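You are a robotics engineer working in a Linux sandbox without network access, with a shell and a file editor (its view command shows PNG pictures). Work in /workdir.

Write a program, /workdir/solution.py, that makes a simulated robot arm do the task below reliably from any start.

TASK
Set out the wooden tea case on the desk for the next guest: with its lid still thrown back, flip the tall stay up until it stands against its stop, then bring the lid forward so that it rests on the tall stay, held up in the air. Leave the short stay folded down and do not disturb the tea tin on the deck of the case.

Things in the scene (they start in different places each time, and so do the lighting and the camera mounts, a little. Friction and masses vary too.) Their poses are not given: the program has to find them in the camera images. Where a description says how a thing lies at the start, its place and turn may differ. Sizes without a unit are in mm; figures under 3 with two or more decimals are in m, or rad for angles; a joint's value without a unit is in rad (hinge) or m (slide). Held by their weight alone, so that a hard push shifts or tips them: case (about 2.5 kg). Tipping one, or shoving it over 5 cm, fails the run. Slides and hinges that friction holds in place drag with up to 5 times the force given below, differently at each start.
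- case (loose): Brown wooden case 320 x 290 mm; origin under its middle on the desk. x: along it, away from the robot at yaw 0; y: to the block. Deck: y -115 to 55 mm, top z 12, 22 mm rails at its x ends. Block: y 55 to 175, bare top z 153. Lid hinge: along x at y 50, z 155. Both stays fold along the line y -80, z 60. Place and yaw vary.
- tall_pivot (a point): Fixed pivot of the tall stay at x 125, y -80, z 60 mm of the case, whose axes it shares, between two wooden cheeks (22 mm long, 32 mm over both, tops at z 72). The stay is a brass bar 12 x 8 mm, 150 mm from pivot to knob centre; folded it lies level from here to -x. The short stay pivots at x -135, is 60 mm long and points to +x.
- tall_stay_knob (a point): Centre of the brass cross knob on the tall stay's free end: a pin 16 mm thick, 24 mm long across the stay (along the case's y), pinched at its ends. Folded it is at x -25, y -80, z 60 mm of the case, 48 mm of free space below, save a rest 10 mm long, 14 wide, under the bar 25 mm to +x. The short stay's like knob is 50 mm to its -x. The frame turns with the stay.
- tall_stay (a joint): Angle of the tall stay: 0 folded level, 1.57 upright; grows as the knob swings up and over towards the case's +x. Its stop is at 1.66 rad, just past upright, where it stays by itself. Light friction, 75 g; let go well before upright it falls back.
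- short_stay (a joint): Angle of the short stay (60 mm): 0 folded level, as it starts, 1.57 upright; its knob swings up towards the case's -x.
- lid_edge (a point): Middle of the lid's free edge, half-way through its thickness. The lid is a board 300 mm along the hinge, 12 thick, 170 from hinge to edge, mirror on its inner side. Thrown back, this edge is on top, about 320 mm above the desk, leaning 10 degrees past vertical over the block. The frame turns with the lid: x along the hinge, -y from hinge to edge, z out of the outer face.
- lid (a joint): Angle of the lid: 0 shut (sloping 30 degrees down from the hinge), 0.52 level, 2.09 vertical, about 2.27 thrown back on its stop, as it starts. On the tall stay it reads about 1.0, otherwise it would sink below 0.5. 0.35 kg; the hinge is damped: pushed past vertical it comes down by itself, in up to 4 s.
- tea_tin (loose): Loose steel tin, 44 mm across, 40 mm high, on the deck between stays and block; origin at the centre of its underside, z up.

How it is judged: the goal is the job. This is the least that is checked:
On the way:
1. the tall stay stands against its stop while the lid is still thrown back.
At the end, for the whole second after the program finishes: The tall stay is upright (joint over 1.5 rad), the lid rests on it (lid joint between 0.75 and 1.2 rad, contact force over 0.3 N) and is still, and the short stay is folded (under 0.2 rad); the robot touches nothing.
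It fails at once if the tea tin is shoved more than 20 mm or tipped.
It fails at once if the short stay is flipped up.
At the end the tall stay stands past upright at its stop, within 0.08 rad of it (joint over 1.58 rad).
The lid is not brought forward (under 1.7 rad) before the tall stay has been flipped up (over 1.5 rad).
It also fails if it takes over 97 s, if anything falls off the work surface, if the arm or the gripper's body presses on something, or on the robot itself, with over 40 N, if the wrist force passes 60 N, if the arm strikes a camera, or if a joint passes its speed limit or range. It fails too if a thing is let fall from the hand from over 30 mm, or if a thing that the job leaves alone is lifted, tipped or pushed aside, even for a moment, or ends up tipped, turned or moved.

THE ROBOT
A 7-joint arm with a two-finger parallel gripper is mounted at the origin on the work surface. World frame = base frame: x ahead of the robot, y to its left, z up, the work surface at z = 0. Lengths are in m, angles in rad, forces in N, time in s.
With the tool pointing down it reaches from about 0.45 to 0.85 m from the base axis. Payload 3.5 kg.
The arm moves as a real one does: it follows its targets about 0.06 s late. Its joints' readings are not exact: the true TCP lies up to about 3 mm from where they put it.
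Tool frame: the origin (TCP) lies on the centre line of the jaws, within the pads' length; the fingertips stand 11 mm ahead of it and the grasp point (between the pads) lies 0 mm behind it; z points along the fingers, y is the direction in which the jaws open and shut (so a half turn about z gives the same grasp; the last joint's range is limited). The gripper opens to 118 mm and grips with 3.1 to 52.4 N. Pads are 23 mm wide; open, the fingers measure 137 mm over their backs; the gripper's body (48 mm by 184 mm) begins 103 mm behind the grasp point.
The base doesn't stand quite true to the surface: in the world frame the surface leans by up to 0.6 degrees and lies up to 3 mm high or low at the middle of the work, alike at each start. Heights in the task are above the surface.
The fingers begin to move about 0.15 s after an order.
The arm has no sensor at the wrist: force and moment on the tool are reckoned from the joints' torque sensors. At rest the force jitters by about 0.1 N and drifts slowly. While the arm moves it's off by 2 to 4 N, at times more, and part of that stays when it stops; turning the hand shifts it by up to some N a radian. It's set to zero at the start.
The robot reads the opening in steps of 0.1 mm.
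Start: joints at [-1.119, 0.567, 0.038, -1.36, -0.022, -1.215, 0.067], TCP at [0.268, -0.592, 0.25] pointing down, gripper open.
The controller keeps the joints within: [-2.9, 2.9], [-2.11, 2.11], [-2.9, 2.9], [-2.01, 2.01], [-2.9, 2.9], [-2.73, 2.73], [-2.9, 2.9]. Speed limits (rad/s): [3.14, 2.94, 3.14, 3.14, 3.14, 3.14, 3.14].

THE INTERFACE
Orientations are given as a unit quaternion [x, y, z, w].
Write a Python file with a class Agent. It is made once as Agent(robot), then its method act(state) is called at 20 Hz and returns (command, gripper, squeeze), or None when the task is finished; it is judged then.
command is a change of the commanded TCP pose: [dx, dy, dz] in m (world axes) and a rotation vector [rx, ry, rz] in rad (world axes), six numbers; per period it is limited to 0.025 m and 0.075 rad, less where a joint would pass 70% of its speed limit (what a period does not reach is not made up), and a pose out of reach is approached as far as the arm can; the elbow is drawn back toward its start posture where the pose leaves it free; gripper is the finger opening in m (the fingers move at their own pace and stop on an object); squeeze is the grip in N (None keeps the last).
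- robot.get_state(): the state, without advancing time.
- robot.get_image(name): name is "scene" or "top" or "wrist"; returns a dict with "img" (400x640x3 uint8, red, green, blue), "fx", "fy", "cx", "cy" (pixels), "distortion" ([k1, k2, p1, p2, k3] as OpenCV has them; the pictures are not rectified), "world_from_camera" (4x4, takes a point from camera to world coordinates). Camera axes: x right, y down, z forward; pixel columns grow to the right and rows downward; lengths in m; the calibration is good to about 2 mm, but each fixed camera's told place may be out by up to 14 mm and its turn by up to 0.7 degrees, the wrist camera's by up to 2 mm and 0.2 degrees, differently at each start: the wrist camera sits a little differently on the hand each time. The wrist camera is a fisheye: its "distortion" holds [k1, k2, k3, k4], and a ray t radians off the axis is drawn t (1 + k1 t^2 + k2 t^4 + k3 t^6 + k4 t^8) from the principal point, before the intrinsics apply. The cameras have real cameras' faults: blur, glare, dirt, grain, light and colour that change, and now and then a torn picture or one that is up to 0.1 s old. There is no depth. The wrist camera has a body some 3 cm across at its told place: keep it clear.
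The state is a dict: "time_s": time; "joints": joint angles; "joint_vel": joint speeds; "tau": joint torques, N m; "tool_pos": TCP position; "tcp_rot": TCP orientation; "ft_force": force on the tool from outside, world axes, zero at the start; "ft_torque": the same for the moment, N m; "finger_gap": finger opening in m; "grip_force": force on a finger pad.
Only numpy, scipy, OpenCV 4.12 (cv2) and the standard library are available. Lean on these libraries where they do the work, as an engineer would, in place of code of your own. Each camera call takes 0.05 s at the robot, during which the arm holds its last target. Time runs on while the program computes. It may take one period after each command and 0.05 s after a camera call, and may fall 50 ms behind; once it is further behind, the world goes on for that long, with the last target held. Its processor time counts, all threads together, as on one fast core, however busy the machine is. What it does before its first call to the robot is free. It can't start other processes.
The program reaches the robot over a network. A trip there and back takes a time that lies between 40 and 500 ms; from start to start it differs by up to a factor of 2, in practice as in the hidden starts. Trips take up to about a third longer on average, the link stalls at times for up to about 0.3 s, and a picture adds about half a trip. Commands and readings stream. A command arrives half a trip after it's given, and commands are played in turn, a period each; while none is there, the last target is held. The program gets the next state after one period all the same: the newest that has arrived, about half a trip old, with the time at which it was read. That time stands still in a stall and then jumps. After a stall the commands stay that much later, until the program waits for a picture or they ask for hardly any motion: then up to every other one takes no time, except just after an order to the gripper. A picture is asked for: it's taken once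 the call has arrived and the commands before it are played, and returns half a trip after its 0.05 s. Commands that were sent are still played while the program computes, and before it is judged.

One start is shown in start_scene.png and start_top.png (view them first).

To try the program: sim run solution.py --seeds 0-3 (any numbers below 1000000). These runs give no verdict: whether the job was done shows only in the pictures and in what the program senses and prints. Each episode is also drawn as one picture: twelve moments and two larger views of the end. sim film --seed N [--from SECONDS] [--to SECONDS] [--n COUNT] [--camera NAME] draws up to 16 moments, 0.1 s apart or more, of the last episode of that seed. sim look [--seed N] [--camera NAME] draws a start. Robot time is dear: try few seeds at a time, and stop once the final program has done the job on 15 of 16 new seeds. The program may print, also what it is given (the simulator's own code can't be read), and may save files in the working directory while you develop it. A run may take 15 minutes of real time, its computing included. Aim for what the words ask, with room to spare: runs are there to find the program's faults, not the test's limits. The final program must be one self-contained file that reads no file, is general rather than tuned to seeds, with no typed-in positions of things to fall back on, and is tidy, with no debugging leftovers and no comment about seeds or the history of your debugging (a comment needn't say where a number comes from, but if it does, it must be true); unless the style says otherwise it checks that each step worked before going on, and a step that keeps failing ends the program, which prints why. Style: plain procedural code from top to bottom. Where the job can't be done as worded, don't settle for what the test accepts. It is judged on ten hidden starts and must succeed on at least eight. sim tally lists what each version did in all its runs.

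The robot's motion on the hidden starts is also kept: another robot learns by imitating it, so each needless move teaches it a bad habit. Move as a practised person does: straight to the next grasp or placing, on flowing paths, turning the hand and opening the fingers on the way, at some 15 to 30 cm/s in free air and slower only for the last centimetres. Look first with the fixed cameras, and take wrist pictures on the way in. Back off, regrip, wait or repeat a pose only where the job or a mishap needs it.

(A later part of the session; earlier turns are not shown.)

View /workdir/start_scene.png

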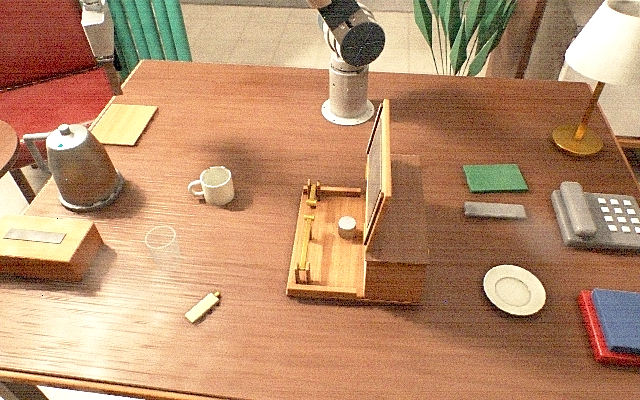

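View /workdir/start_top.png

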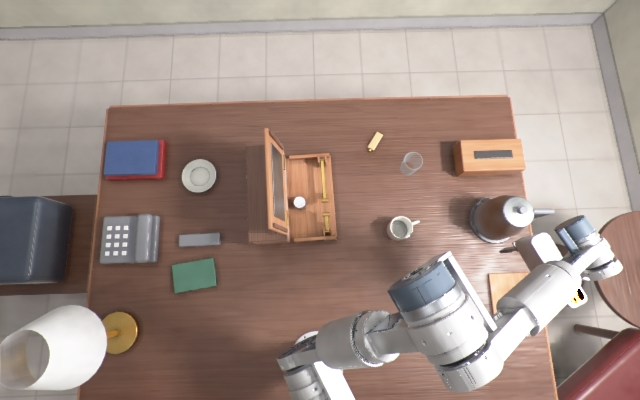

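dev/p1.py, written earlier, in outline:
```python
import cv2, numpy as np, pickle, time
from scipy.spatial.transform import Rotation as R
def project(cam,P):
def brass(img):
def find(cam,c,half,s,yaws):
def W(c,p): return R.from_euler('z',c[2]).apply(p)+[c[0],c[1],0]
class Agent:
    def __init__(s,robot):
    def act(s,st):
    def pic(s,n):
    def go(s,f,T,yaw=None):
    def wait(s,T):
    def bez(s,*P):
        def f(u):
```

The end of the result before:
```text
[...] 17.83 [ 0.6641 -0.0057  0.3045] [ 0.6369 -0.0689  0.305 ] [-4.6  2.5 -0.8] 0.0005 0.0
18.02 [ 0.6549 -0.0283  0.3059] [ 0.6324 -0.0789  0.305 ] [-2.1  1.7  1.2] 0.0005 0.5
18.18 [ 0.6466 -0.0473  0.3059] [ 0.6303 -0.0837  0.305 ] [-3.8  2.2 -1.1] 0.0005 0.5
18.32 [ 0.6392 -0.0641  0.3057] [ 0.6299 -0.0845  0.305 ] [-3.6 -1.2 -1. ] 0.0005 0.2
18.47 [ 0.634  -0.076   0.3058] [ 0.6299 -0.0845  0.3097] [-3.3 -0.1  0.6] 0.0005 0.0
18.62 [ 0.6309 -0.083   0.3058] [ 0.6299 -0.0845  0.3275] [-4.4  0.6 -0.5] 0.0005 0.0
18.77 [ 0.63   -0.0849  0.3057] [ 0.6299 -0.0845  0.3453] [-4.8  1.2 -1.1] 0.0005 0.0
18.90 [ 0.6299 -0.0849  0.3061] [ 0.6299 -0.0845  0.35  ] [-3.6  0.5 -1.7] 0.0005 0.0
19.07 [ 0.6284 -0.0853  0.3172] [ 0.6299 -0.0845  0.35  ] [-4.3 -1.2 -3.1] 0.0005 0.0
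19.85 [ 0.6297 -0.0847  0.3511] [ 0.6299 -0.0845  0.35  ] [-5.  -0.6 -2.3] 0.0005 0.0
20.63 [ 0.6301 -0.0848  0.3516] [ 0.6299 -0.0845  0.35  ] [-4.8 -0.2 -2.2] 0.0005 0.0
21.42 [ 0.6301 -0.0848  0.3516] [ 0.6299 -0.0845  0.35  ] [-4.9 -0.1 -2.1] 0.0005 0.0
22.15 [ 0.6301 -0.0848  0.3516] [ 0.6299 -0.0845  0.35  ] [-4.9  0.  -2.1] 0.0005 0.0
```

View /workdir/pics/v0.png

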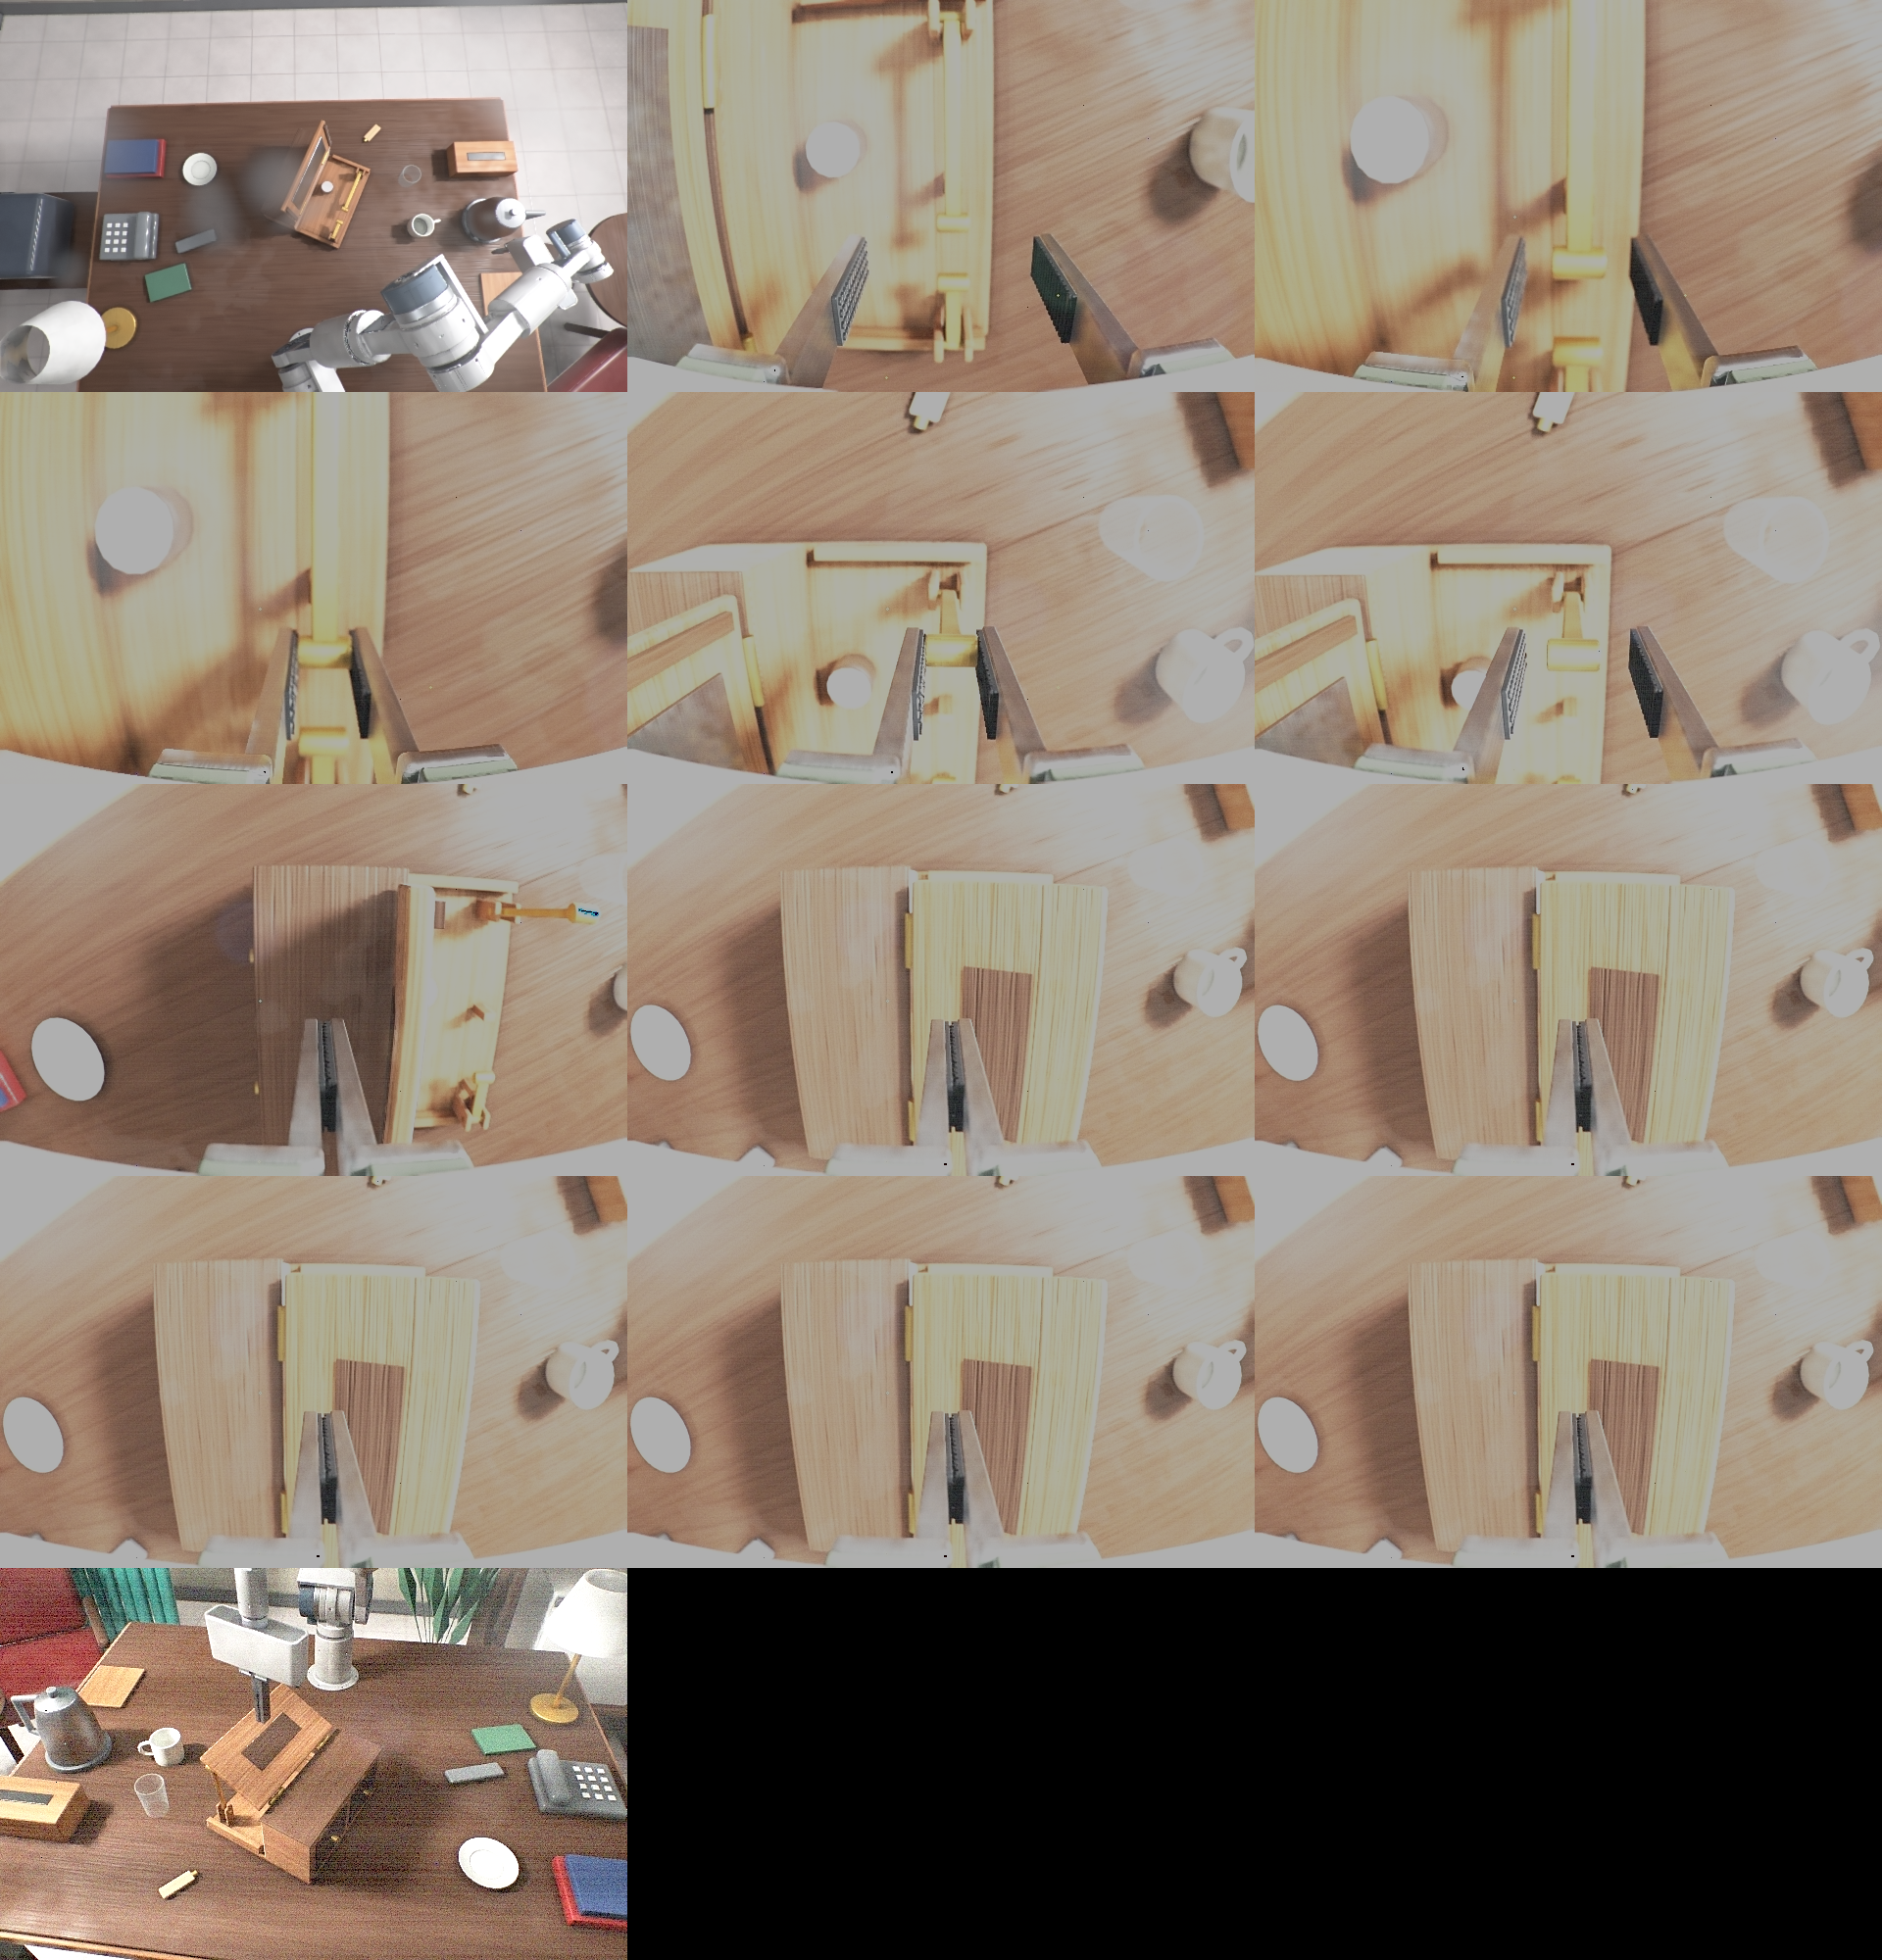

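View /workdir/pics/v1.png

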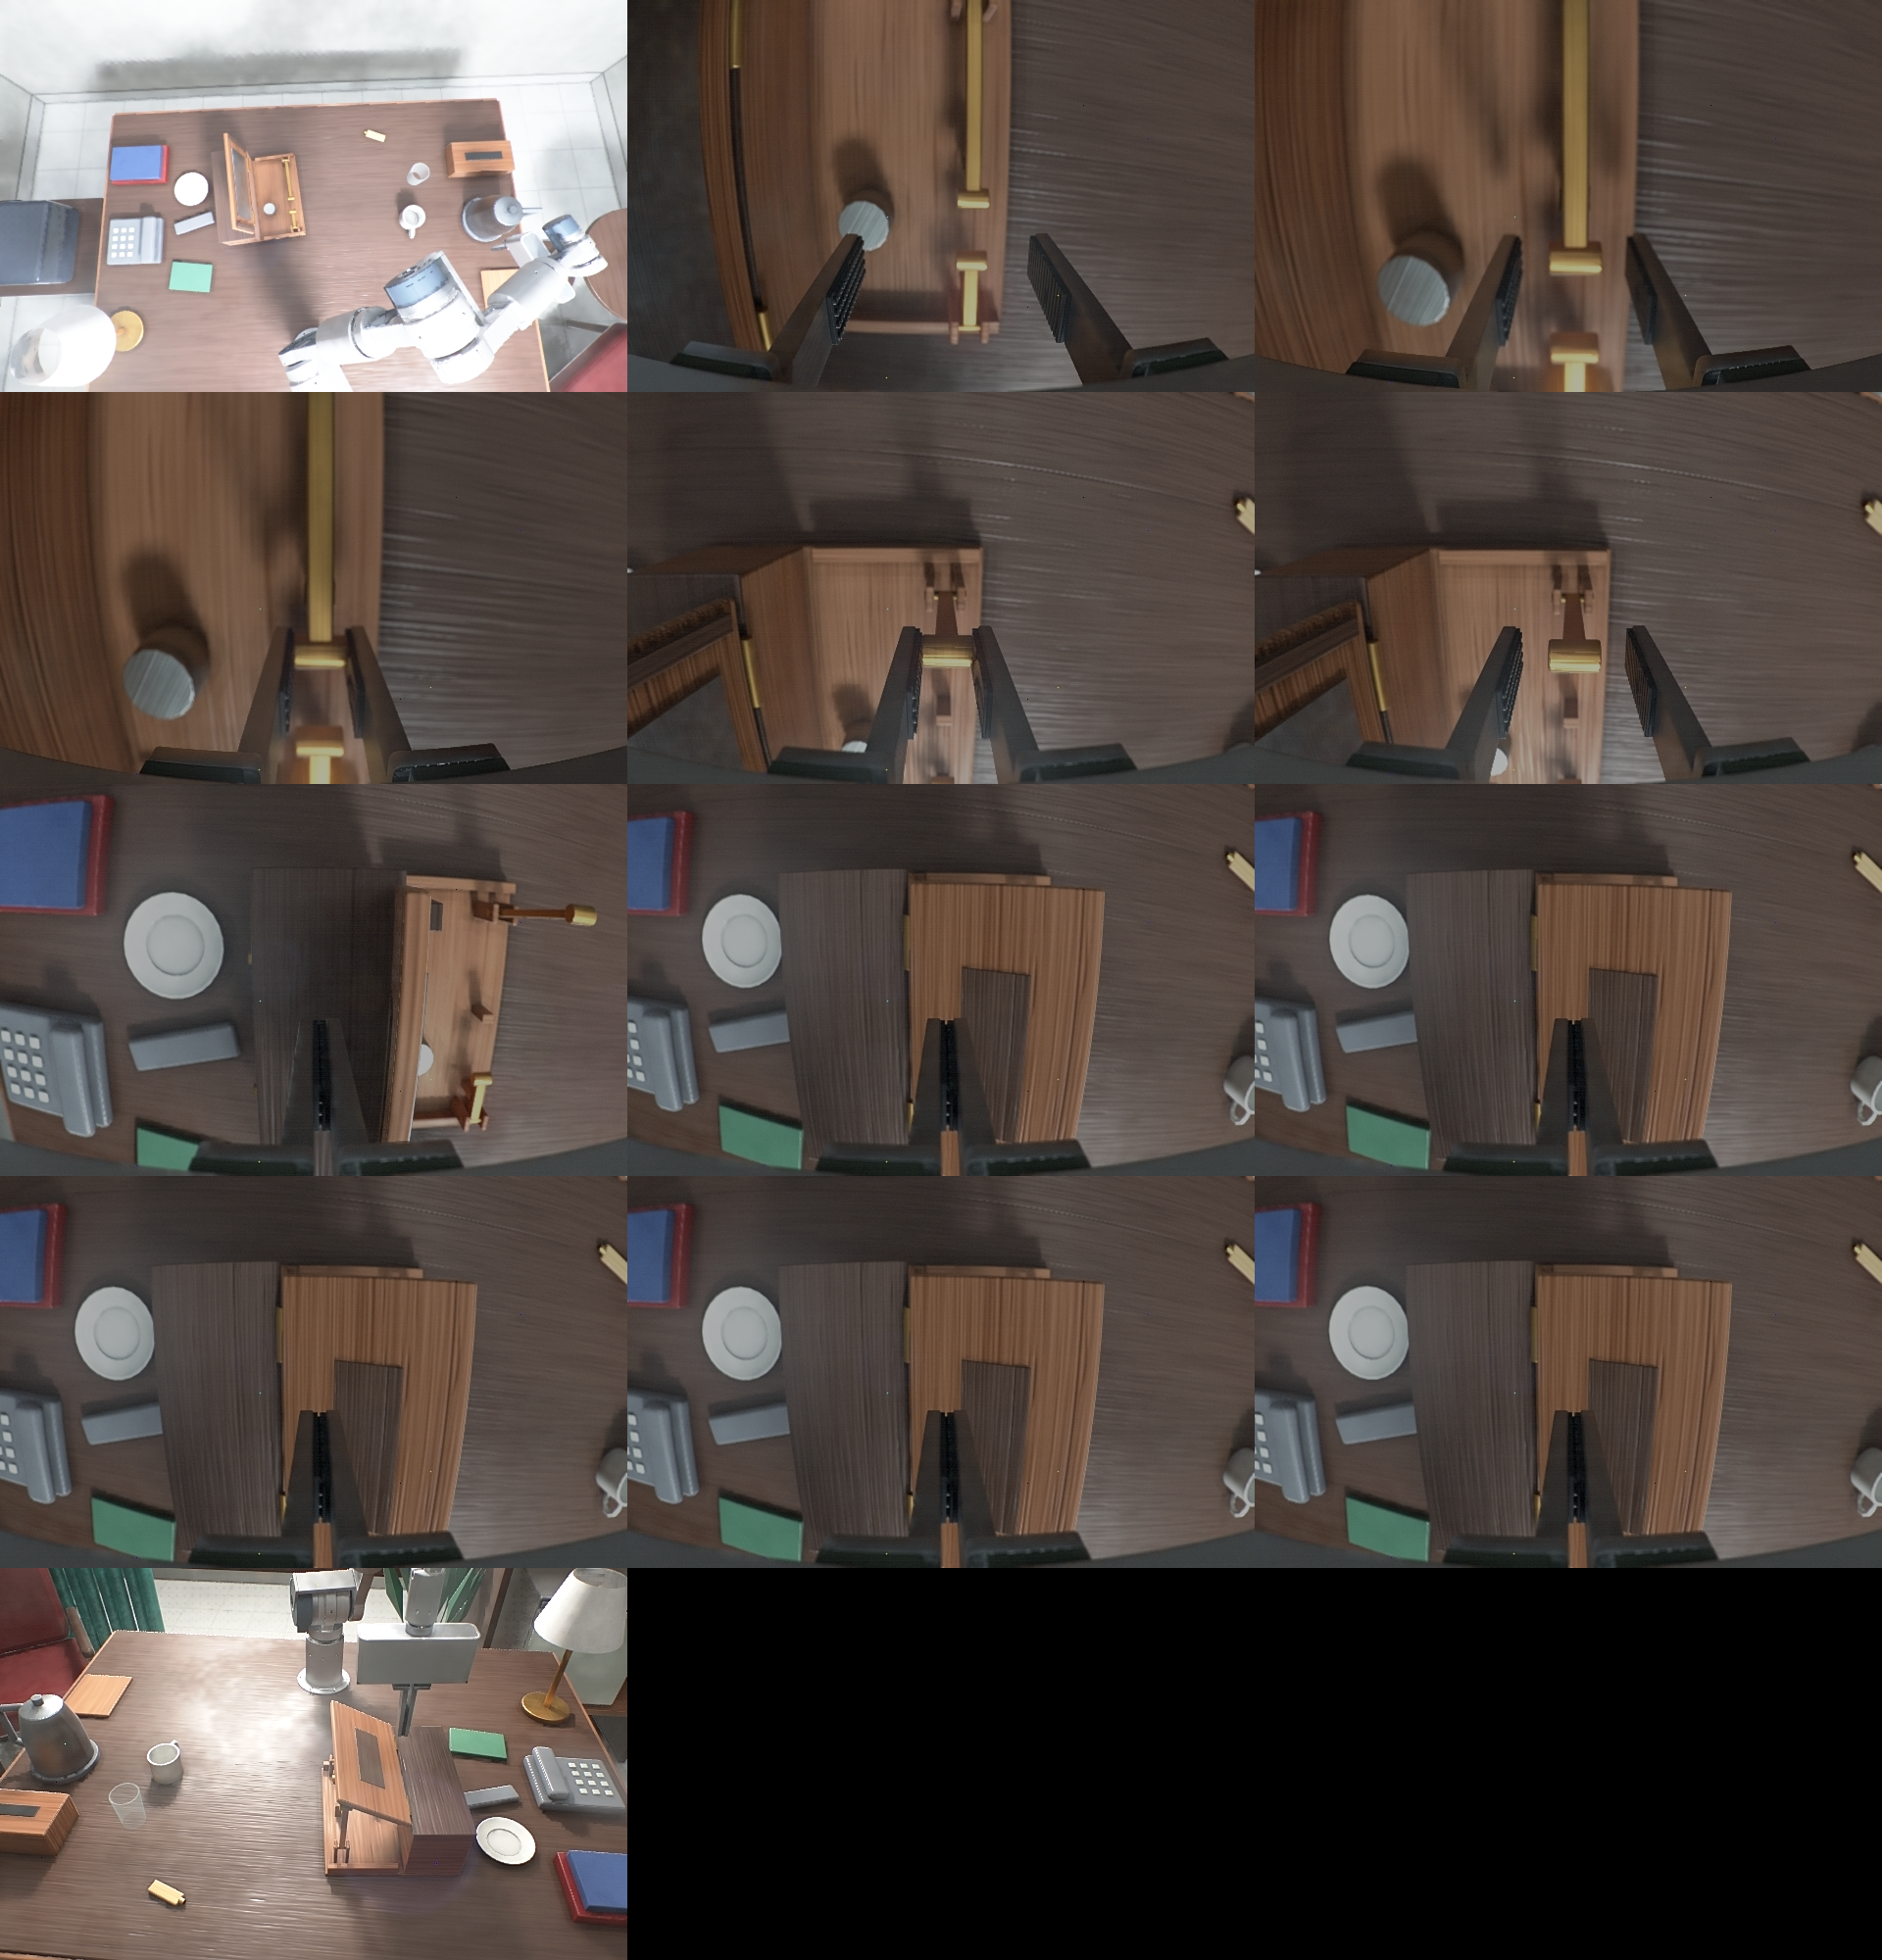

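```bash
cd /workdir; cat > dev/o.py <<'E'
import sys;sys.path.insert(0,'dev')
from p1 import *
import glob
def seg(a,b): return np.linspace(a,b,12)/1000
S=[seg((-160,-115,12),(160,-115,12)),seg((-160,-115,22),(-160,55,22)),seg((-160,55,12),(160,55,12)),seg((-160,55,153),(160,55,153)),seg((160,-115,22),(160,55,22))]
for y in(-86,-74): S+=[seg((-17,y,64),(125,y,64)),seg((-135,y,64),(-83,y,64))]
for x in(-25,-75):
  for d in(-8,8): S.append(seg((x+d,-92,60),(x+d,-68,60)))
  for y in(-92,-68): S.append(seg((x-8,y,60),(x+8,y,60)))
for x in(125,-135):
  for d in(-11,11): S.append(seg((x+d,-96,72),(x+d,-64,72)))
  for y in(-96,-64): S.append(seg((x-11,y,72),(x+11,y,72)))
rows=[]
for f in sorted(glob.glob('data/p_*.pkl')):
    L=pickle.load(open(f,'rb')); im=L['im'][1]; c=L['c']
    a=cv2.resize(im['img'][...,::-1],None,fx=2.5,fy=2.5,interpolation=cv2.INTER_CUBIC);b=a.copy()
    for s in S: cv2.polylines(b,[((project(im,W(c,s))+.5)*2.5*8-4).astype(np.int32)],False,(255,0,0),1,cv2.LINE_AA,3)
    m=cv2.cvtColor(cv2.resize(np.clip(brass(im['img'])*2+80,0,255).astype(np.uint8),None,fx=2.5,fy=2.5),cv2.COLOR_GRAY2BGR)
    rows.append(np.hstack([i[:,420:1050] for i in(a,b,m)]))
cv2.imwrite('pics/t.png',np.vstack(rows))
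E
python3 dev/o.py
```

View /workdir/pics/t.png

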